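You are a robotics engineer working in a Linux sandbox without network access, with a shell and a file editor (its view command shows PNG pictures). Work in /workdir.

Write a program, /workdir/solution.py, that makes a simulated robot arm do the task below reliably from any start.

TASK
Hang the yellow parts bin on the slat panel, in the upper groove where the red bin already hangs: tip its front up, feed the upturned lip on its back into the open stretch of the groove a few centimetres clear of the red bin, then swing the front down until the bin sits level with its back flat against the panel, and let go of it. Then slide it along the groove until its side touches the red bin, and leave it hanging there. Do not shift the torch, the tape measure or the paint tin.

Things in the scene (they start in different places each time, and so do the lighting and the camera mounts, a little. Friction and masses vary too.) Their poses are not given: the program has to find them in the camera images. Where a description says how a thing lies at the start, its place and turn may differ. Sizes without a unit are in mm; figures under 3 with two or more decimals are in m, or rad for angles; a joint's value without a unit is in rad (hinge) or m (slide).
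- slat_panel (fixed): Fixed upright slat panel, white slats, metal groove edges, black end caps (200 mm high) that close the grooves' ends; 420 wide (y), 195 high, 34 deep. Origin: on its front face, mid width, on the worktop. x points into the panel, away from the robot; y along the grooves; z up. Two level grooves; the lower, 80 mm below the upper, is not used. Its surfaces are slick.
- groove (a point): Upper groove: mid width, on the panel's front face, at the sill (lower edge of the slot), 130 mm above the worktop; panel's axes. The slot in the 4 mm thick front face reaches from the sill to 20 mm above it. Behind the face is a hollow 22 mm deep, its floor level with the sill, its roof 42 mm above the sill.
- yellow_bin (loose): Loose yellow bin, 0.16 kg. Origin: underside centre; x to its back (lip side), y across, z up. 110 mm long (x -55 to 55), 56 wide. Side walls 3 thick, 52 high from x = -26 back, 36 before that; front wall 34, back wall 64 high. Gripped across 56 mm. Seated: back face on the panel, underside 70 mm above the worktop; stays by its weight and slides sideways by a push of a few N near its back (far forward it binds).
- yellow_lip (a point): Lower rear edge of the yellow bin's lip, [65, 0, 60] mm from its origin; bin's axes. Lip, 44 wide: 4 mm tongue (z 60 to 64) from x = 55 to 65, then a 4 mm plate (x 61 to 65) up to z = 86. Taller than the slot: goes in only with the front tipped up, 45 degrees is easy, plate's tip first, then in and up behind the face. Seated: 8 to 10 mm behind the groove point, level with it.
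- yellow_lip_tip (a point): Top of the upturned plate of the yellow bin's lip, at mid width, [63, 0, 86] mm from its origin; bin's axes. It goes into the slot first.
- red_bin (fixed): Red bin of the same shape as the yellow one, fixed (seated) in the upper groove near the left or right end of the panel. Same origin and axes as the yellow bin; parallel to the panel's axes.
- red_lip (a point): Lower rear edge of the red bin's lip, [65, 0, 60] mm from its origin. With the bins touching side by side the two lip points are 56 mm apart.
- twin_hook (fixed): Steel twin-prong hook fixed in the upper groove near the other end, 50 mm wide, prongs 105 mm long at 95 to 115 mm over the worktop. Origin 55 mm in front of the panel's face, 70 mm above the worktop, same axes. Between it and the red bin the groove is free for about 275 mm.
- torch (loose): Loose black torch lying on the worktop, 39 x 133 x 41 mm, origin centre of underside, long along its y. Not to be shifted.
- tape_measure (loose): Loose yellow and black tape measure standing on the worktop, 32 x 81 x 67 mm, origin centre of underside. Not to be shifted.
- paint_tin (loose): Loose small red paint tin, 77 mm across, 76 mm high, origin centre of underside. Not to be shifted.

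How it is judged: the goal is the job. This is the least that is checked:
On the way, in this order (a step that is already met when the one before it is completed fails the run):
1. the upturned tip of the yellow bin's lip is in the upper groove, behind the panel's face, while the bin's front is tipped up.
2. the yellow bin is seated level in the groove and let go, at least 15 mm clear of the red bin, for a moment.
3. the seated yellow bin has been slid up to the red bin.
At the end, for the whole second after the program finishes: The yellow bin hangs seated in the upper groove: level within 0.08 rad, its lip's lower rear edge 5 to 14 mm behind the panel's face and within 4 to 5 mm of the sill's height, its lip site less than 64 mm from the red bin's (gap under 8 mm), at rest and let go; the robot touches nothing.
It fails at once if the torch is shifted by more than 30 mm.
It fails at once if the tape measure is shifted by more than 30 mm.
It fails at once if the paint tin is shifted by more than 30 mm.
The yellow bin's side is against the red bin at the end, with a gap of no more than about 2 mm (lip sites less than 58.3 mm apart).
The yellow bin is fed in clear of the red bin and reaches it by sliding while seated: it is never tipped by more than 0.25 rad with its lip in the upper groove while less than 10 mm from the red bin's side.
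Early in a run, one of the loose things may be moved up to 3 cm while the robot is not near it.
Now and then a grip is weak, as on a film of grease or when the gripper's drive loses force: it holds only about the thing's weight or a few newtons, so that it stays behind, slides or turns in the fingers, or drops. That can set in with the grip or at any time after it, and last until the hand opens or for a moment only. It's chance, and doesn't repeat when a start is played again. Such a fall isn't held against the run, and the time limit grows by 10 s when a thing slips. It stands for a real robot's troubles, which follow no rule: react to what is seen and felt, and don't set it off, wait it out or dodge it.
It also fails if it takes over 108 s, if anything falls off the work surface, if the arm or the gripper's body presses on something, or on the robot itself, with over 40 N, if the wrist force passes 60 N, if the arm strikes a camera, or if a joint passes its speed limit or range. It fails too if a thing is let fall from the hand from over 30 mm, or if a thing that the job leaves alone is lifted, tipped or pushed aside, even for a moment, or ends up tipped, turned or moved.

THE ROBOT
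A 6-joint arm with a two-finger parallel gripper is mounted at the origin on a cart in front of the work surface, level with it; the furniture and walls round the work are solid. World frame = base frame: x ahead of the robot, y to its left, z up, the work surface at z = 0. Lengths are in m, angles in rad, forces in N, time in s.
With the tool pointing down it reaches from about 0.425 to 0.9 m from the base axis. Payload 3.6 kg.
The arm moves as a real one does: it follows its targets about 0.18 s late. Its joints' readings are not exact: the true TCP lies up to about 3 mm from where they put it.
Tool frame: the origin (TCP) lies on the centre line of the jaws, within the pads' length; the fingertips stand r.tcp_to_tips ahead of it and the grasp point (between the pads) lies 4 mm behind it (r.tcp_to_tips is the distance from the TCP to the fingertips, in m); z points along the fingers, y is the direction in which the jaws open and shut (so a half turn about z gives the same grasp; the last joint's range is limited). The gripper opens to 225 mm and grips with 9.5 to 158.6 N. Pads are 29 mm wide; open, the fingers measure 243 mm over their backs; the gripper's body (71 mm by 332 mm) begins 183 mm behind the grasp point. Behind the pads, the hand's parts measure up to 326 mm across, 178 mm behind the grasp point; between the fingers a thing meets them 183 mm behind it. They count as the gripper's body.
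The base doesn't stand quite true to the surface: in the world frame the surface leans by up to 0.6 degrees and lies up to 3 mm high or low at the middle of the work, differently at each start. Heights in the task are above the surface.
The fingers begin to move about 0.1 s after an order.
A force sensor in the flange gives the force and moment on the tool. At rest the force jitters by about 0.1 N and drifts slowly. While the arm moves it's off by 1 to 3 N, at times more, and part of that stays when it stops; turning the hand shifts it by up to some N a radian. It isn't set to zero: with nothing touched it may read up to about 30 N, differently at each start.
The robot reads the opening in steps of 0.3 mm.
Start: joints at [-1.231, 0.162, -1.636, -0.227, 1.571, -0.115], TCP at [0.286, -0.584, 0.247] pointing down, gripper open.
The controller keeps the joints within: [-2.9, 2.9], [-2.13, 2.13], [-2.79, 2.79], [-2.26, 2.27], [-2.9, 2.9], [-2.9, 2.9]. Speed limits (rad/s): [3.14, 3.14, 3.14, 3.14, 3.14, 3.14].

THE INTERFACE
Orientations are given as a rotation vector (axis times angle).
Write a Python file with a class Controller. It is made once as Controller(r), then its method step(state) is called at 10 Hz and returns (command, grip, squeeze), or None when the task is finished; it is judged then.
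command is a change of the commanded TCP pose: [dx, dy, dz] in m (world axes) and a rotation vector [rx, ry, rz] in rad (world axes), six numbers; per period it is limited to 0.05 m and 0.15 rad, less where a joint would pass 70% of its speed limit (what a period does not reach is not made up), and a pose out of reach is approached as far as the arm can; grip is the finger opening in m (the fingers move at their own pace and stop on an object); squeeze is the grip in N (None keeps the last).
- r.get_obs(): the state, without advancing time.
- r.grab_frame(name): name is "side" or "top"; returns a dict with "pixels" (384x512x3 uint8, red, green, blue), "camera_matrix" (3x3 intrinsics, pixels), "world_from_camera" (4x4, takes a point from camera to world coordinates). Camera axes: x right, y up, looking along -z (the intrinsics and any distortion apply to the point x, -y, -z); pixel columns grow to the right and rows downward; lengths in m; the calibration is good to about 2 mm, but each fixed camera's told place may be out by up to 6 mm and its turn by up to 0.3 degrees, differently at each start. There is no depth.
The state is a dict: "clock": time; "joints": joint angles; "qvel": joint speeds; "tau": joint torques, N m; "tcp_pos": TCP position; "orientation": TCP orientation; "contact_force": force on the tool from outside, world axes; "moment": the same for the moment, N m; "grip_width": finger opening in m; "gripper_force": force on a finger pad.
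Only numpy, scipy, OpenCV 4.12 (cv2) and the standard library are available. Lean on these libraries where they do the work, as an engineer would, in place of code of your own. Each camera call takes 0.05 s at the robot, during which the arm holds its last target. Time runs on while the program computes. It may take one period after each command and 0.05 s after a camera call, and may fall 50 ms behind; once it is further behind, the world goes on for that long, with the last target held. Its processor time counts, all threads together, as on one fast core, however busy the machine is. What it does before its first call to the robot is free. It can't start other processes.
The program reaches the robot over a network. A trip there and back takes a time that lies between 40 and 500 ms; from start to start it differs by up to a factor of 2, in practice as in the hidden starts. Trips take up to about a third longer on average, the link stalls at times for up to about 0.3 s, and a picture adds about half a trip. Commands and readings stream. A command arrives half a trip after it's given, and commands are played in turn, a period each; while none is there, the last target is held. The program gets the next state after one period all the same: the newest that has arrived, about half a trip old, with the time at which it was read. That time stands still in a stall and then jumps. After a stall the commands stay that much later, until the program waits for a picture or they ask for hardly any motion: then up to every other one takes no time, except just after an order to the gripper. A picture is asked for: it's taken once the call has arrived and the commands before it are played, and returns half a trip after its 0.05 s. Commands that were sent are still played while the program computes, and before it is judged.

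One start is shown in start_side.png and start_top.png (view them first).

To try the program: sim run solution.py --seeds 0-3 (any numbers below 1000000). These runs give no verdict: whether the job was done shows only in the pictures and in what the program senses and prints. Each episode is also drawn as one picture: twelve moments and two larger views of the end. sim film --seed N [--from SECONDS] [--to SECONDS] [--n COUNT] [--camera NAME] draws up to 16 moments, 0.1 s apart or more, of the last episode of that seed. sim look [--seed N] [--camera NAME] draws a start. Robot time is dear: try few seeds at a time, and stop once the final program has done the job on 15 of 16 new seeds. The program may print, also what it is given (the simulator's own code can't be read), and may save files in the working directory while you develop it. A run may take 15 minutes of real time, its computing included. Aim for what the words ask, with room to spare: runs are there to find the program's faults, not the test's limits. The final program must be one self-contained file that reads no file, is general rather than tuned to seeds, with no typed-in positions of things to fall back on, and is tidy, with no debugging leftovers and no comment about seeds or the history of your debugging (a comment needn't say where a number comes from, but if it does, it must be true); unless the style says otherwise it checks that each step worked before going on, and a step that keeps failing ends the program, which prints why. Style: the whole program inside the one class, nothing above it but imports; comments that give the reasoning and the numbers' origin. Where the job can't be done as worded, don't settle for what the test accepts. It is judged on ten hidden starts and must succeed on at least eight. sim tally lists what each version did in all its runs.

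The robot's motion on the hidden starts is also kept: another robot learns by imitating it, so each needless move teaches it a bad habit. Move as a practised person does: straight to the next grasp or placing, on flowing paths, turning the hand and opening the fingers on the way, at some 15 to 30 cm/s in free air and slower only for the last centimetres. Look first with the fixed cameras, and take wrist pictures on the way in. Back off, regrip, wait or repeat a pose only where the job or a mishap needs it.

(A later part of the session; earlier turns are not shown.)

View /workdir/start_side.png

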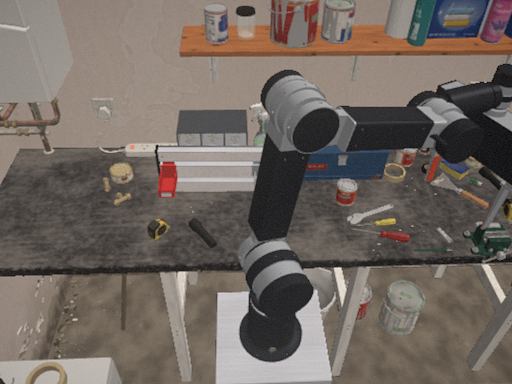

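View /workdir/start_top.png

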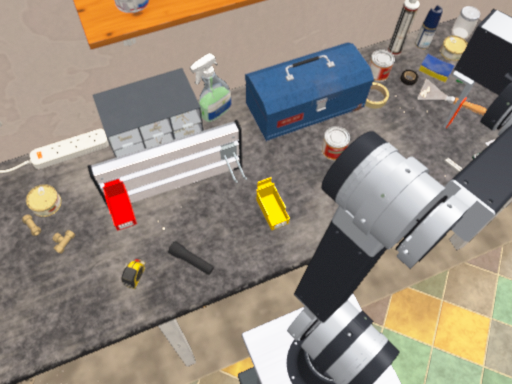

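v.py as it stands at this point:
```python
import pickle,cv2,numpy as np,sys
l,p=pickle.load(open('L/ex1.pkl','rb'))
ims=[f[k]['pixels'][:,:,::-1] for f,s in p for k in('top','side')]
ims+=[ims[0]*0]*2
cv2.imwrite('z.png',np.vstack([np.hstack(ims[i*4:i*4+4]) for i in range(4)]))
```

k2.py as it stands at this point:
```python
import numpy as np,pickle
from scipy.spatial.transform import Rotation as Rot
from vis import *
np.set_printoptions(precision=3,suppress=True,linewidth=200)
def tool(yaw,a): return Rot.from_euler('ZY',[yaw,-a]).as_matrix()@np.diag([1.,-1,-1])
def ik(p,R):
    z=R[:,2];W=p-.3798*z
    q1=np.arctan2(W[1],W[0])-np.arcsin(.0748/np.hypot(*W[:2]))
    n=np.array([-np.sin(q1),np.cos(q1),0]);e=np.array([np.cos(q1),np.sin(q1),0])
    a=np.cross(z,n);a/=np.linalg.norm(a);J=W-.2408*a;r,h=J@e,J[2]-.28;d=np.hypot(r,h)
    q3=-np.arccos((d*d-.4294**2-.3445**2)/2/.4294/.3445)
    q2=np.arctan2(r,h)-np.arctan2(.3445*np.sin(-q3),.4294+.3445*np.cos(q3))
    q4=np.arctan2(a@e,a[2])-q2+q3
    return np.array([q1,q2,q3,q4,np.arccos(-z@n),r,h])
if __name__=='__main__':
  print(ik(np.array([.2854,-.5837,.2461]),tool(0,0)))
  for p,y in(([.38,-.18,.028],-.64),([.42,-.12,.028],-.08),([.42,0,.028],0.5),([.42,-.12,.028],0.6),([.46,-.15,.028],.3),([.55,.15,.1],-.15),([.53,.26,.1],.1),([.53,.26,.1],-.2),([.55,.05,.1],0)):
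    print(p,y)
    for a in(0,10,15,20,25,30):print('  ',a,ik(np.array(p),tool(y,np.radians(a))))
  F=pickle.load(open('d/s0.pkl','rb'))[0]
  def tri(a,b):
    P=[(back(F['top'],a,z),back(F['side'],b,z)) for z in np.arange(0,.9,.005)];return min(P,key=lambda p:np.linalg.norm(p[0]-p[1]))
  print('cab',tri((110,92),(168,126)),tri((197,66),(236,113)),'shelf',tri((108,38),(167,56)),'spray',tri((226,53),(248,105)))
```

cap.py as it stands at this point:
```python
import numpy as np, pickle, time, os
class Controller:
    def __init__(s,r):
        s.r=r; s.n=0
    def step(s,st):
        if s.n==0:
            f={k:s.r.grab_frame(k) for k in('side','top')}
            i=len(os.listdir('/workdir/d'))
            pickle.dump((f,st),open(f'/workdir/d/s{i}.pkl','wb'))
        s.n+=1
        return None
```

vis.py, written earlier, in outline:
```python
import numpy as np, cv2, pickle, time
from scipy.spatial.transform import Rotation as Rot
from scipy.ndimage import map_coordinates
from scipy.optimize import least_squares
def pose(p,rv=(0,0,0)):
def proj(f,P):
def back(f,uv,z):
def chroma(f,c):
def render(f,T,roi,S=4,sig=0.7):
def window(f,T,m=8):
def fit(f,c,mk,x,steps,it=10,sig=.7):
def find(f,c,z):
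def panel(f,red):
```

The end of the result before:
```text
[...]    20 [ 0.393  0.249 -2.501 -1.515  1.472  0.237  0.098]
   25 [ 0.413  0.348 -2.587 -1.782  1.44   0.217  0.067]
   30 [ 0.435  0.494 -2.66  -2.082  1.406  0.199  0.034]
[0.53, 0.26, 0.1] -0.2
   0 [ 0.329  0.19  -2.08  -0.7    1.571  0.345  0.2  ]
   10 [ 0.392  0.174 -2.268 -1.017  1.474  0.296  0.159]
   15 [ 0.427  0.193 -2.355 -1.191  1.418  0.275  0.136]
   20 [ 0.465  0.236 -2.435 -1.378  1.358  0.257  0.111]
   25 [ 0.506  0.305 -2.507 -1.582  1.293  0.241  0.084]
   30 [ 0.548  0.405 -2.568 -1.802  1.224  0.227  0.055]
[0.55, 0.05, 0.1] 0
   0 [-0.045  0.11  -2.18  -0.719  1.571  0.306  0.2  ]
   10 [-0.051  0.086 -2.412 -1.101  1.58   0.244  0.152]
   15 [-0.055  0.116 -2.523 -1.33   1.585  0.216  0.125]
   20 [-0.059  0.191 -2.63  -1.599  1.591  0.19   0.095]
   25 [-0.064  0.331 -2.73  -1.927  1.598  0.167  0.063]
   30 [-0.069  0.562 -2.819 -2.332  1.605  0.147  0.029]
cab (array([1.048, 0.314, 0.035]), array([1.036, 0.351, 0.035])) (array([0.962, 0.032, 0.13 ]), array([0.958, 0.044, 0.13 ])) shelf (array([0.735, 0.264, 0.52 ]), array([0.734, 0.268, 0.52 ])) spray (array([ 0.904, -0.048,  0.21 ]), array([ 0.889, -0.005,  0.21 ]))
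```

```bash
cd /workdir; cat > v.py <<'E'
import pickle,cv2,numpy as np,sys
F=pickle.load(open('d/s3.pkl','rb'))[0]
cv2.imwrite('z.png',np.vstack([cv2.resize(F[k]['pixels'][0:180,60:400,::-1],None,fx=4,fy=4,interpolation=cv2.INTER_CUBIC) for k in F]))
l,p=pickle.load(open('L/ex1.pkl','rb'))
cv2.imwrite('z2.png',np.hstack([cv2.resize(p[i][0]['top']['pixels'][0:230,150:420,::-1],None,fx=3,fy=3,interpolation=cv2.INTER_CUBIC) for i in (0,6)]))
E
python3 v.py
```

View /workdir/z.png

View /workdir/z2.png

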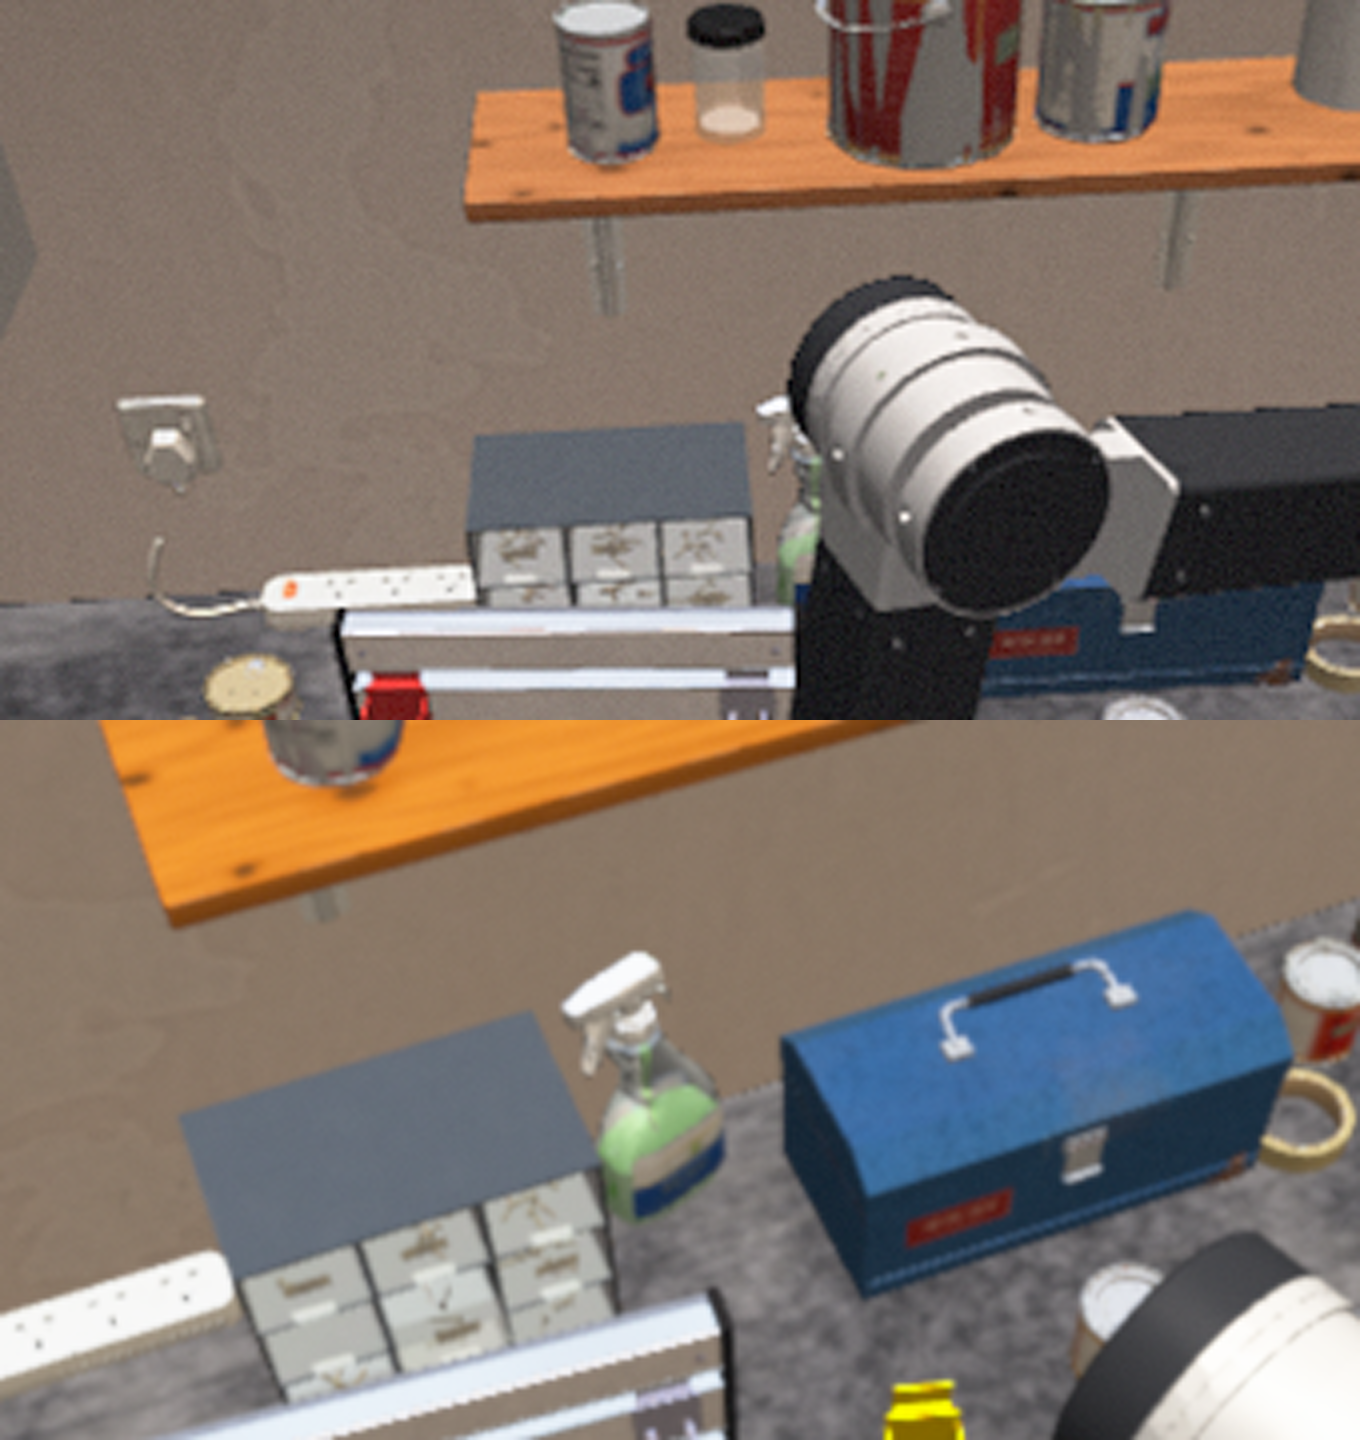

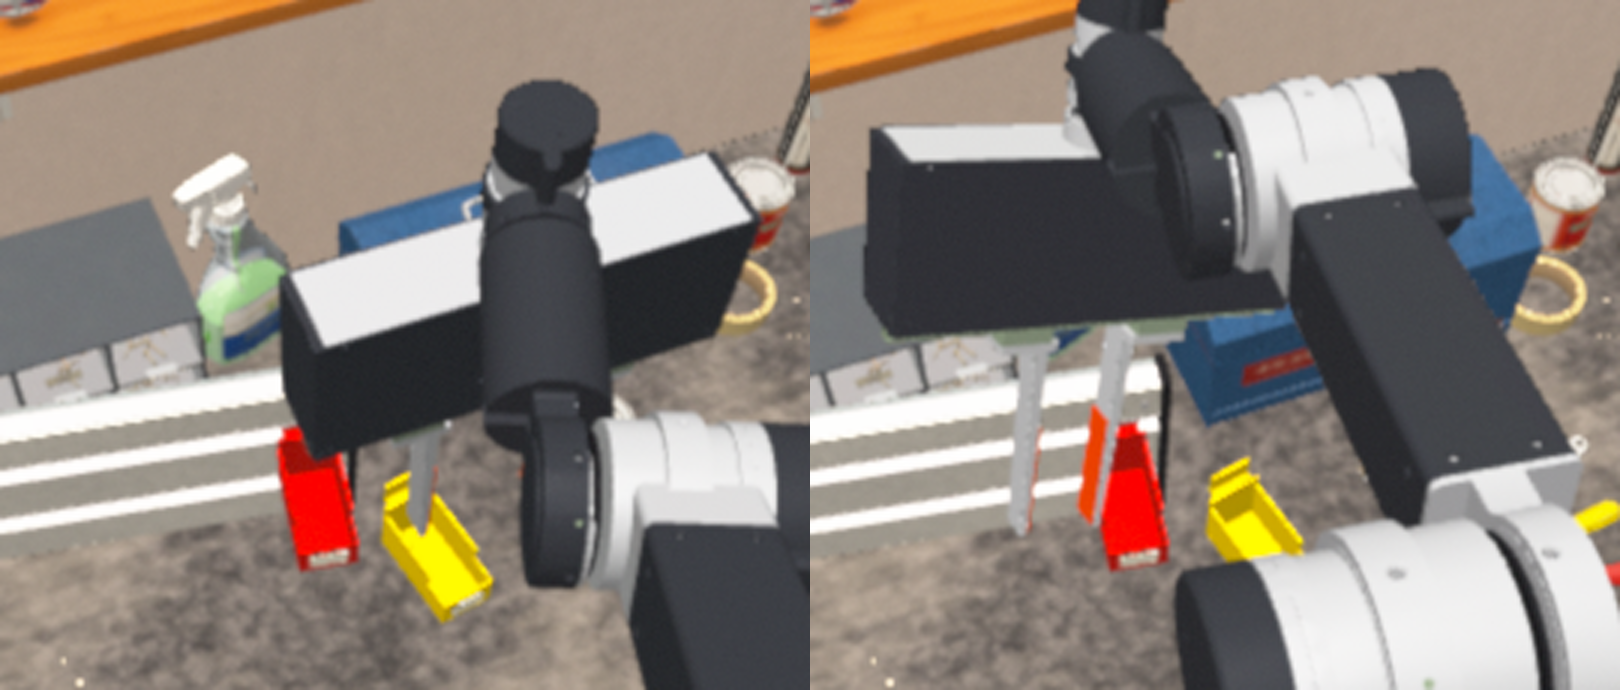

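```bash
cd /workdir; cat > k3.py <<'E'
from k2 import *
F=pickle.load(open('d/s3.pkl','rb'))[0]
def tri(b,a):
    a=(60+a[0]/4-.4,(a[1]-720)/4-.4);b=(60+b[0]/4-.4,b[1]/4-.4)
    P=[(back(F['top'],a,z),back(F['side'],b,z)) for z in np.arange(0,.9,.002)];return min(P,key=lambda p:np.linalg.norm(p[0]-p[1]))
print('shelf',tri((466,205),(168,910)),tri((466,221),(176,927)));print('cab',tri((467,530),(240,1277)),tri((752,513),(598,1165)),tri((476,437),(181,1116)));print('spray',tri((775,403),(620,975)))
print('panel',tri((795,608),(700,1298)))
l,p=pickle.load(open('L/ex1.pkl','rb'))
out=[]
for i in (0,1,6):
  for k in('top','side'):
    f,st=p[i];f=f[k];R=Rot.from_rotvec(st['orientation']).as_matrix();im=cv2.resize(f['pixels'][:,:,::-1],None,fx=3,fy=3,interpolation=cv2.INTER_CUBIC)
    for d in(0,.1,.187,.3,.38,.45,.5):
        u=proj(f,st['tcp_pos']-d*R[:,2])*3+1;cv2.circle(im,tuple(u.astype(int)),3,(0,255,0),-1)
    u=(proj(f,st['tcp_pos']-.25*R[:,2])*3).astype(int);im=cv2.copyMakeBorder(im,300,300,300,300,0)
    out.append(im[u[1]:u[1]+600,u[0]:u[0]+600])
cv2.imwrite('z.png',np.vstack([np.hstack(out[::2]),np.hstack(out[1::2])]))
E
python3 k3.py
```

View /workdir/z.png

```text
shelf (array([0.698, 0.261, 0.546]), array([0.697, 0.264, 0.546])) (array([0.703, 0.26 , 0.53 ]), array([0.701, 0.266, 0.53 ]))
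cab (array([0.719, 0.303, 0.214]), array([0.717, 0.312, 0.214])) (array([0.713, 0.047, 0.216]), array([0.713, 0.047, 0.216])) (array([0.878, 0.307, 0.21 ]), array([0.876, 0.313, 0.21 ]))
spray (array([ 0.829, -0.016,  0.266]), array([0.818, 0.018, 0.266]))
panel (array([0.594, 0.019, 0.196]), array([0.594, 0.016, 0.196]))
```

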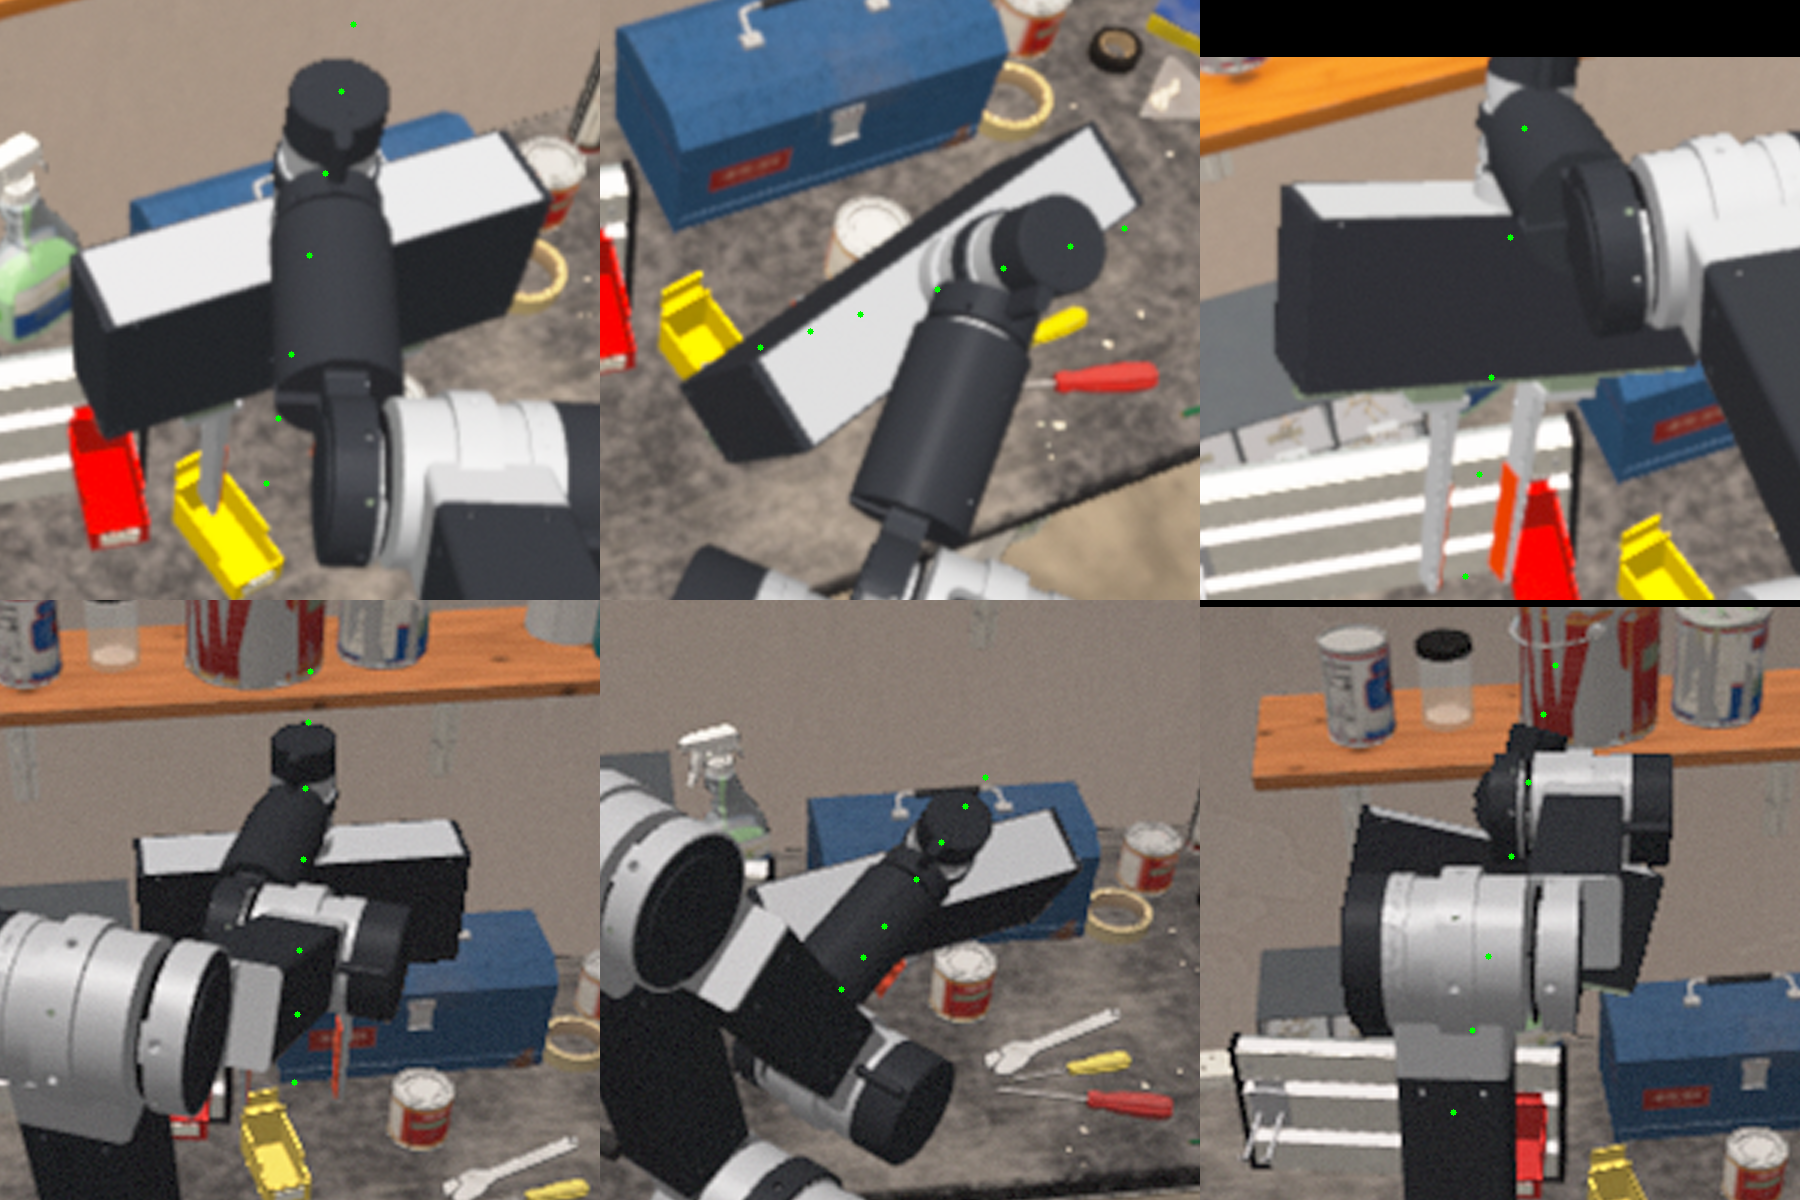

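```bash
cd /workdir; cat > k4.py <<'E'
from k2 import *
import warnings;warnings.simplefilter('ignore')
res=[]
for i in range(12):
    F=pickle.load(open(f'd/s{i}.pkl','rb'))[0];pl=[]
    for k,cols in(('top',range(125,200,2)),('side',range(200,250,2))):
        f=F[k];c=f['pixels'].astype(float);c=c[...,0]-c[...,2];pts=[]
        for u in cols:
            col=c[:80,u];v=np.nonzero(col>55)[0]
            if len(v)==0 or v[-1]>75 or v[-1]<3: continue
            v=v[-1];hi=col[v-1];lo=col[v+3];pts.append((u,v-.5+np.clip((col[v:v+3]-lo)/(hi-lo),0,1).sum()))
        pts=np.array(pts);pl.append(lambda z,f=f,pts=pts:np.polyval(np.polyfit(*np.array([back(f,p,z) for p in pts])[:,1::-1].T,1),.15))
    z=least_squares(lambda z:pl[0](z[0])-pl[1](z[0]),[.5]).x[0];res.append((pl[0](z),z,pl[0](.525),pl[1](.525)))
print(np.array(res),np.mean(res,0),np.std(res,0))
Y=[(.508,-.112,.166),(.494,-.097,-.05),(.457,-.147,.3),(.472,-.108,-.3),(.521,-.166,-.31),(.515,-.072,.59),(.457,-.01,-.15),(.541,-.226,.1),(.423,-.119,-.08),(.54,-.15,-.47),(.382,-.178,-.64),(.497,-.119,.28)]
Rr=[(.565,-.009,-.18,1),(.596,.04,.16,1),(.567,.011,-.155,1),(.54,.387,-.087,-1),(.571,-.045,.03,1),(.549,.068,-.154,1),(.545,.38,-.1,-1),(.583,.04,-.11,1),(.53,.351,.105,-1),(.575,.305,.1,-1),(.577,-.013,-.133,1),(.596,.34,-.16,-1)]
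def amax(p,y):
    for a in range(0,50):
        q=ik(np.array(p),tool(y,np.radians(a)))
        if not(q[2]>-2.76 and q[3]>-2.21): return a-1
    return 50
for y,r in zip(Y,Rr):
    d=lambda a:np.array([np.cos(a),np.sin(a),0]);n=d(r[2]);t=d(r[2]+np.pi/2)
    o=np.array([*r[:2],0])+t*r[3]*.096;face=o+.055*n
    th=np.radians(40);G=face+n*(.002-.055*np.cos(th)-.036*np.sin(th))+[0,0,.135+.055*np.sin(th)-.036*np.cos(th)]
    b=max(b for b in range(-10,40) if G[0]+(.546-G[2])*np.tan(np.radians(b))*n[0]+.035/np.cos(np.radians(b))<.695)
    print('pick',amax(np.array([*y[:2],.024])+.01*d(y[2]),y[2]),'beta',b,'seat',amax(o+.01*n+[0,0,.094],r[2]),'spot',amax(o-.015*n+[0,0,.024],r[2]),[amax(o-.02*n+[0,0,.024],r[2]+e) for e in(-.6,-.3,.3,.6)],face)
E
python3 k4.py
```

```text
[[0.755 0.492 0.717 0.689]
 [0.704 0.523 0.702 0.701]
 [0.704 0.523 0.702 0.701]
 [0.703 0.527 0.706 0.707]
 [0.709 0.522 0.706 0.703]
 [0.717 0.525 0.717 0.717]
 [0.694 0.542 0.714 0.728]
 [0.713 0.522 0.709 0.706]
 [0.718 0.519 0.711 0.706]
 [0.758 0.489 0.717 0.689]
 [0.716 0.519 0.709 0.705]
 [0.668 0.547 0.694 0.713]] [0.713 0.521 0.709 0.705] [0.023 0.016 0.007 0.01 ]
pick 21 beta 12 seat 31 spot 24 [46, 29, 23, 25] [0.636 0.076 0.   ]
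pick 17 beta 12 seat 30 spot 24 [30, 25, 25, 30] [0.635 0.144 0.   ]
pick 17 beta 12 seat 31 spot 24 [48, 29, 23, 25] [0.636 0.097 0.   ]
pick 14 beta 18 seat 37 spot 30 [50, 45, 25, 24] [0.586 0.287 0.   ]
pick 22 beta 13 seat 29 spot 22 [28, 23, 23, 28] [0.623 0.053 0.   ]
pick 28 beta 14 seat 32 spot 25 [50, 32, 23, 24] [0.618 0.154 0.   ]
pick 10 beta 18 seat 37 spot 30 [50, 45, 25, 24] [0.59  0.279 0.   ]
pick 31 beta 10 seat 32 spot 26 [50, 30, 24, 26] [0.648 0.129 0.   ]
pick 8 beta 17 seat 32 spot 25 [50, 30, 23, 25] [0.595 0.261 0.   ]
pick 23 beta 11 seat 32 spot 26 [41, 29, 25, 28] [0.639 0.215 0.   ]
pick 6 beta 11 seat 31 spot 24 [41, 28, 23, 26] [0.644 0.075 0.   ]
pick 21 beta 12 seat 38 spot 31 [50, 45, 26, 26] [0.635 0.236 0.   ]
```

```bash
cd /workdir; sim run cap.py --seeds 12-35 | grep -c ran; cat > v.py <<'E'
from vis import *
out=[]
for i in range(36):
    f=pickle.load(open(f'd/s{i}.pkl','rb'))[0]['top']
    X,Y=np.meshgrid(np.arange(.75,.25,-.0025),np.arange(.5,-.42,-.0025),indexing='ij')
    uv=proj(f,np.stack([X,Y,0*X+.02],-1)).astype(np.float32)
    im=cv2.remap(f['pixels'][:,:,::-1].copy(),uv[...,0],uv[...,1],cv2.INTER_LINEAR)
    for x in(.4,.45,.5):im[int((.75-x)/.0025),::4]=(0,255,0)
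    cv2.putText(im,str(i),(3,15),0,.5,(255,255,255));out.append(im)
cv2.imwrite('z.png',np.vstack([np.hstack(out[i*4:i*4+4]) for i in range(9)]))
E
python3 v.py
```

View /workdir/z.png

```text
24
```

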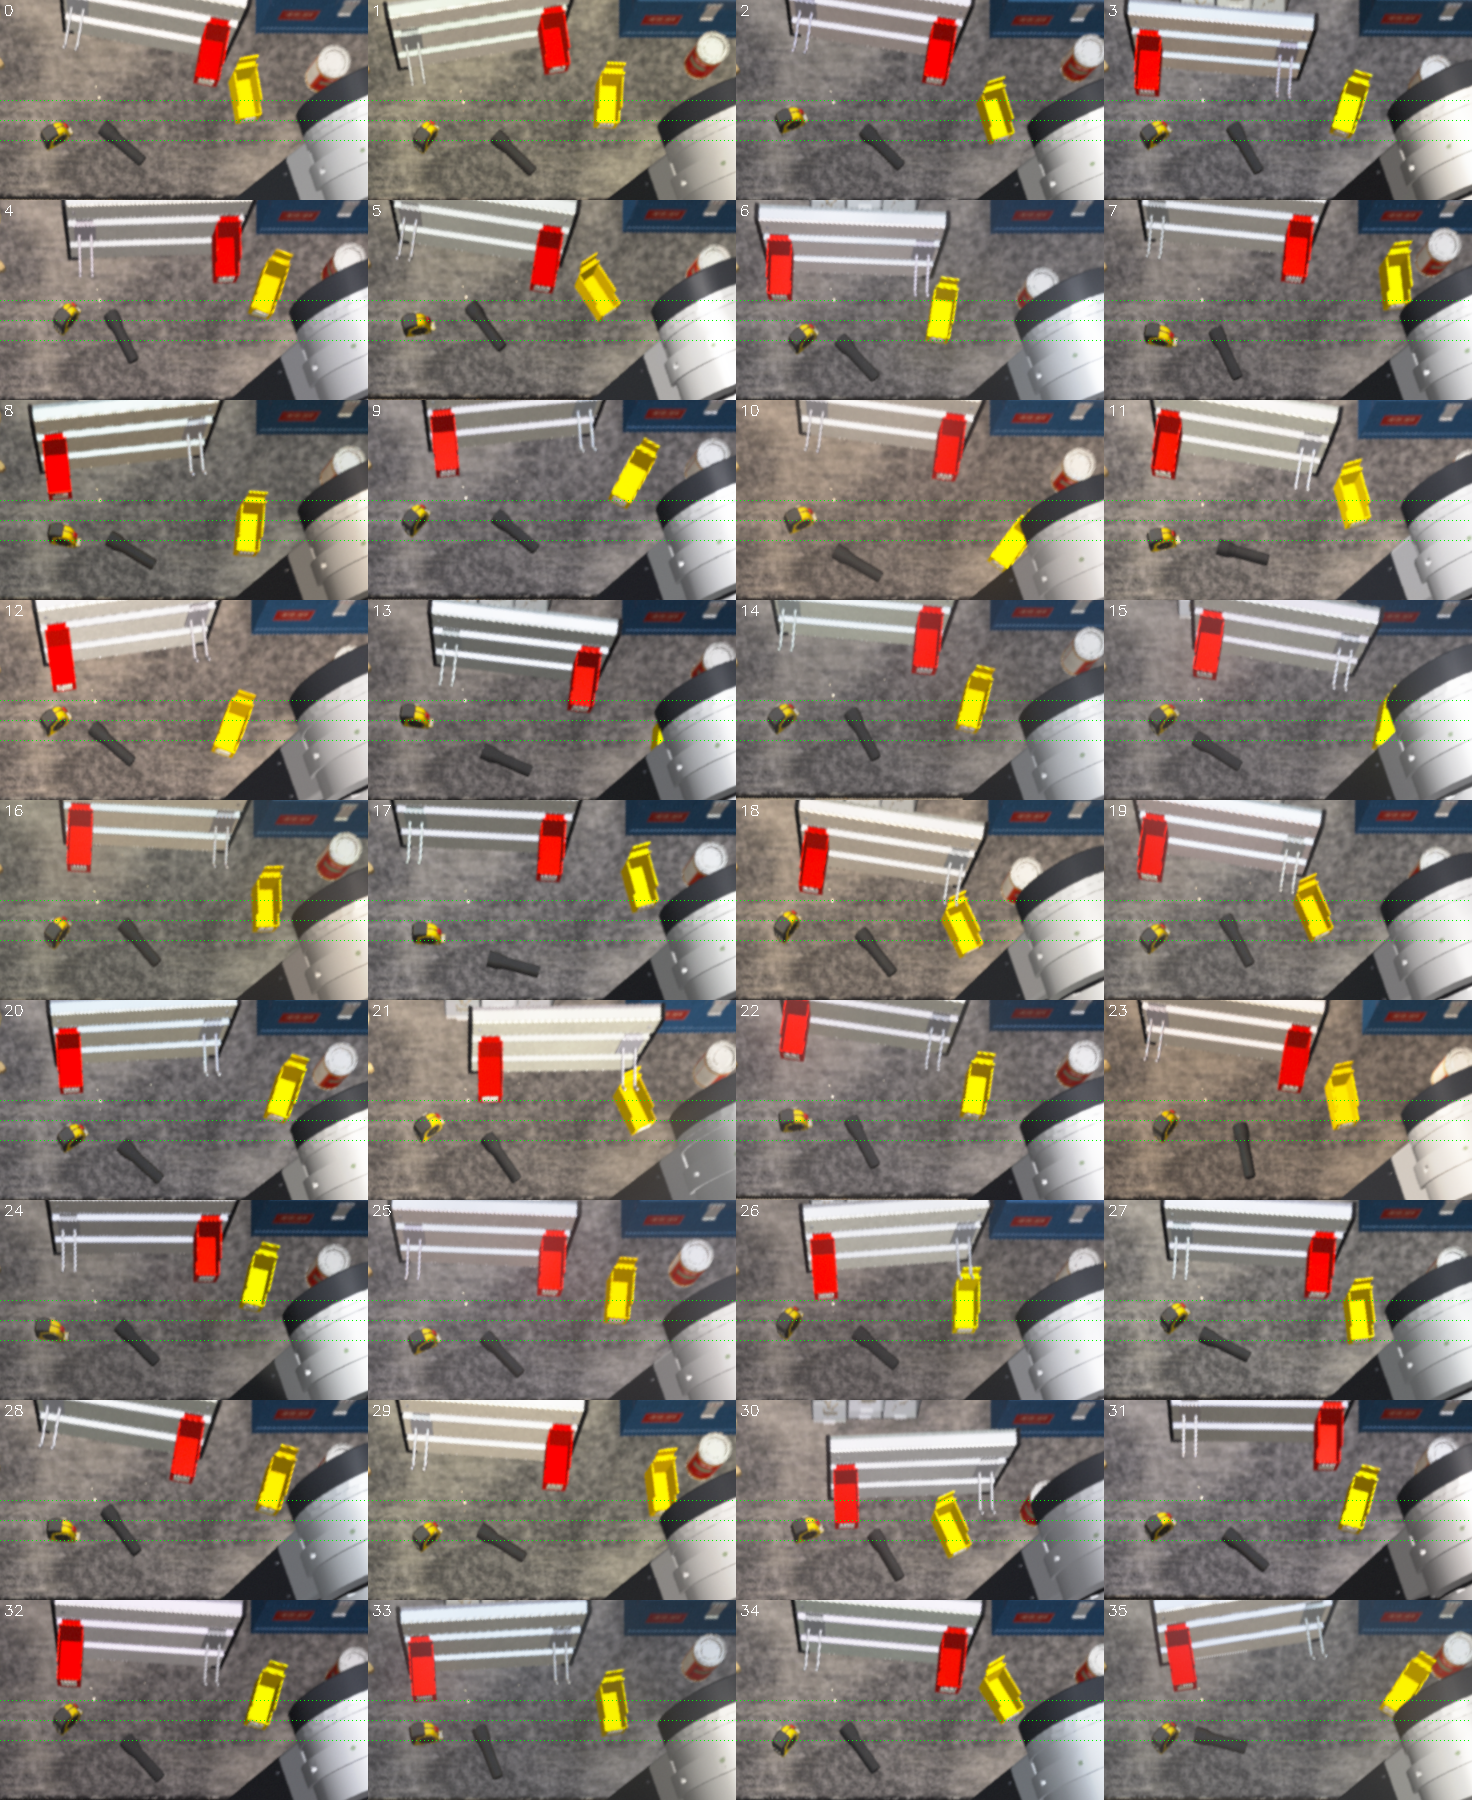

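```bash
cd /workdir; cat > v.py <<'E'
from k2 import *
import pickle
def joints(q):
    R=Rot.from_rotvec([0,0,q[0]]);fr=[]
    p=np.array([0,0,.28]);R=R*Rot.from_rotvec([0,q[1],0]);fr.append((p,R))
    p=p+R.apply([0,0,.4294]);R=R*Rot.from_rotvec([0,-q[2],0]);fr.append((p,R))
    p=p+R.apply([0,0,.3445]);R=R*Rot.from_rotvec([0,q[3],0]);fr.append((p,R))
    p=p+R.apply([0,.0748,.2408]);fr.append((p,R))
    return fr
l,P=pickle.load(open('L/ex1.pkl','rb'));P=[pickle.load(open('d/s0.pkl','rb')),P[0],P[6]]
out=[]
for F,st in P:
  for k in('top','side'):
    f=F[k];im=cv2.resize(f['pixels'][:,:,::-1],None,fx=1.6,fy=1.6);fr=joints(st['joints']);n=fr[0][1].apply([0,1,0]);S,E,J,W=[a for a,b in fr]
    z=Rot.from_rotvec(st['orientation']).as_matrix()[:,2]
    for a,b,ra in[(S+.075*n,E+.075*n,.055),(E-.02*n,E+.14*n,.075),(E-.01*n,J-.01*n,.05),(J-.07*n,J+.1*n,.052),(J+.075*n,W,.045),(W-.07*z,W+.07*z,.035),(S-.08*n,S+.1*n,.075)]:
        d=(b-a)/np.linalg.norm(b-a);u=np.cross(d,[.3,.5,.8]);u/=np.linalg.norm(u);v=np.cross(d,u);t=np.linspace(0,6.28,24)[:,None];ring=ra*(u*np.cos(t)+v*np.sin(t))
        cv2.polylines(im,[cv2.convexHull((proj(f,np.r_[a+ring,b+ring])*1.6).astype(np.int32))],True,(0,255,0))
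    out.append(im)
cv2.imwrite('z.png',np.vstack([np.hstack(out[i*2:i*2+2]) for i in range(3)]))
out=[]
for i in(0,1,2,6):
    F,st=pickle.load(open('L/ex1.pkl','rb'))[1][i];f=F['top'];R=Rot.from_rotvec(st['orientation']).as_matrix()
    X,Y=np.meshgrid(np.arange(-.06,.06,.00033),np.arange(-.2,.2,.00033),indexing='ij')
    uv=proj(f,np.stack([X,Y,0*X-.31],-1)@R.T+st['tcp_pos']).astype(np.float32)
    im=cv2.remap(f['pixels'][:,:,::-1].copy(),uv[...,0],uv[...,1],cv2.INTER_LINEAR);im[::30,::30]=(0,0,255);im[182,::3]=(0,255,0);im[::3,606]=(0,255,0);out.append(im)
cv2.imwrite('z2.png',np.vstack(out))
E
python3 v.py
```

View /workdir/z.png

View /workdir/z2.png

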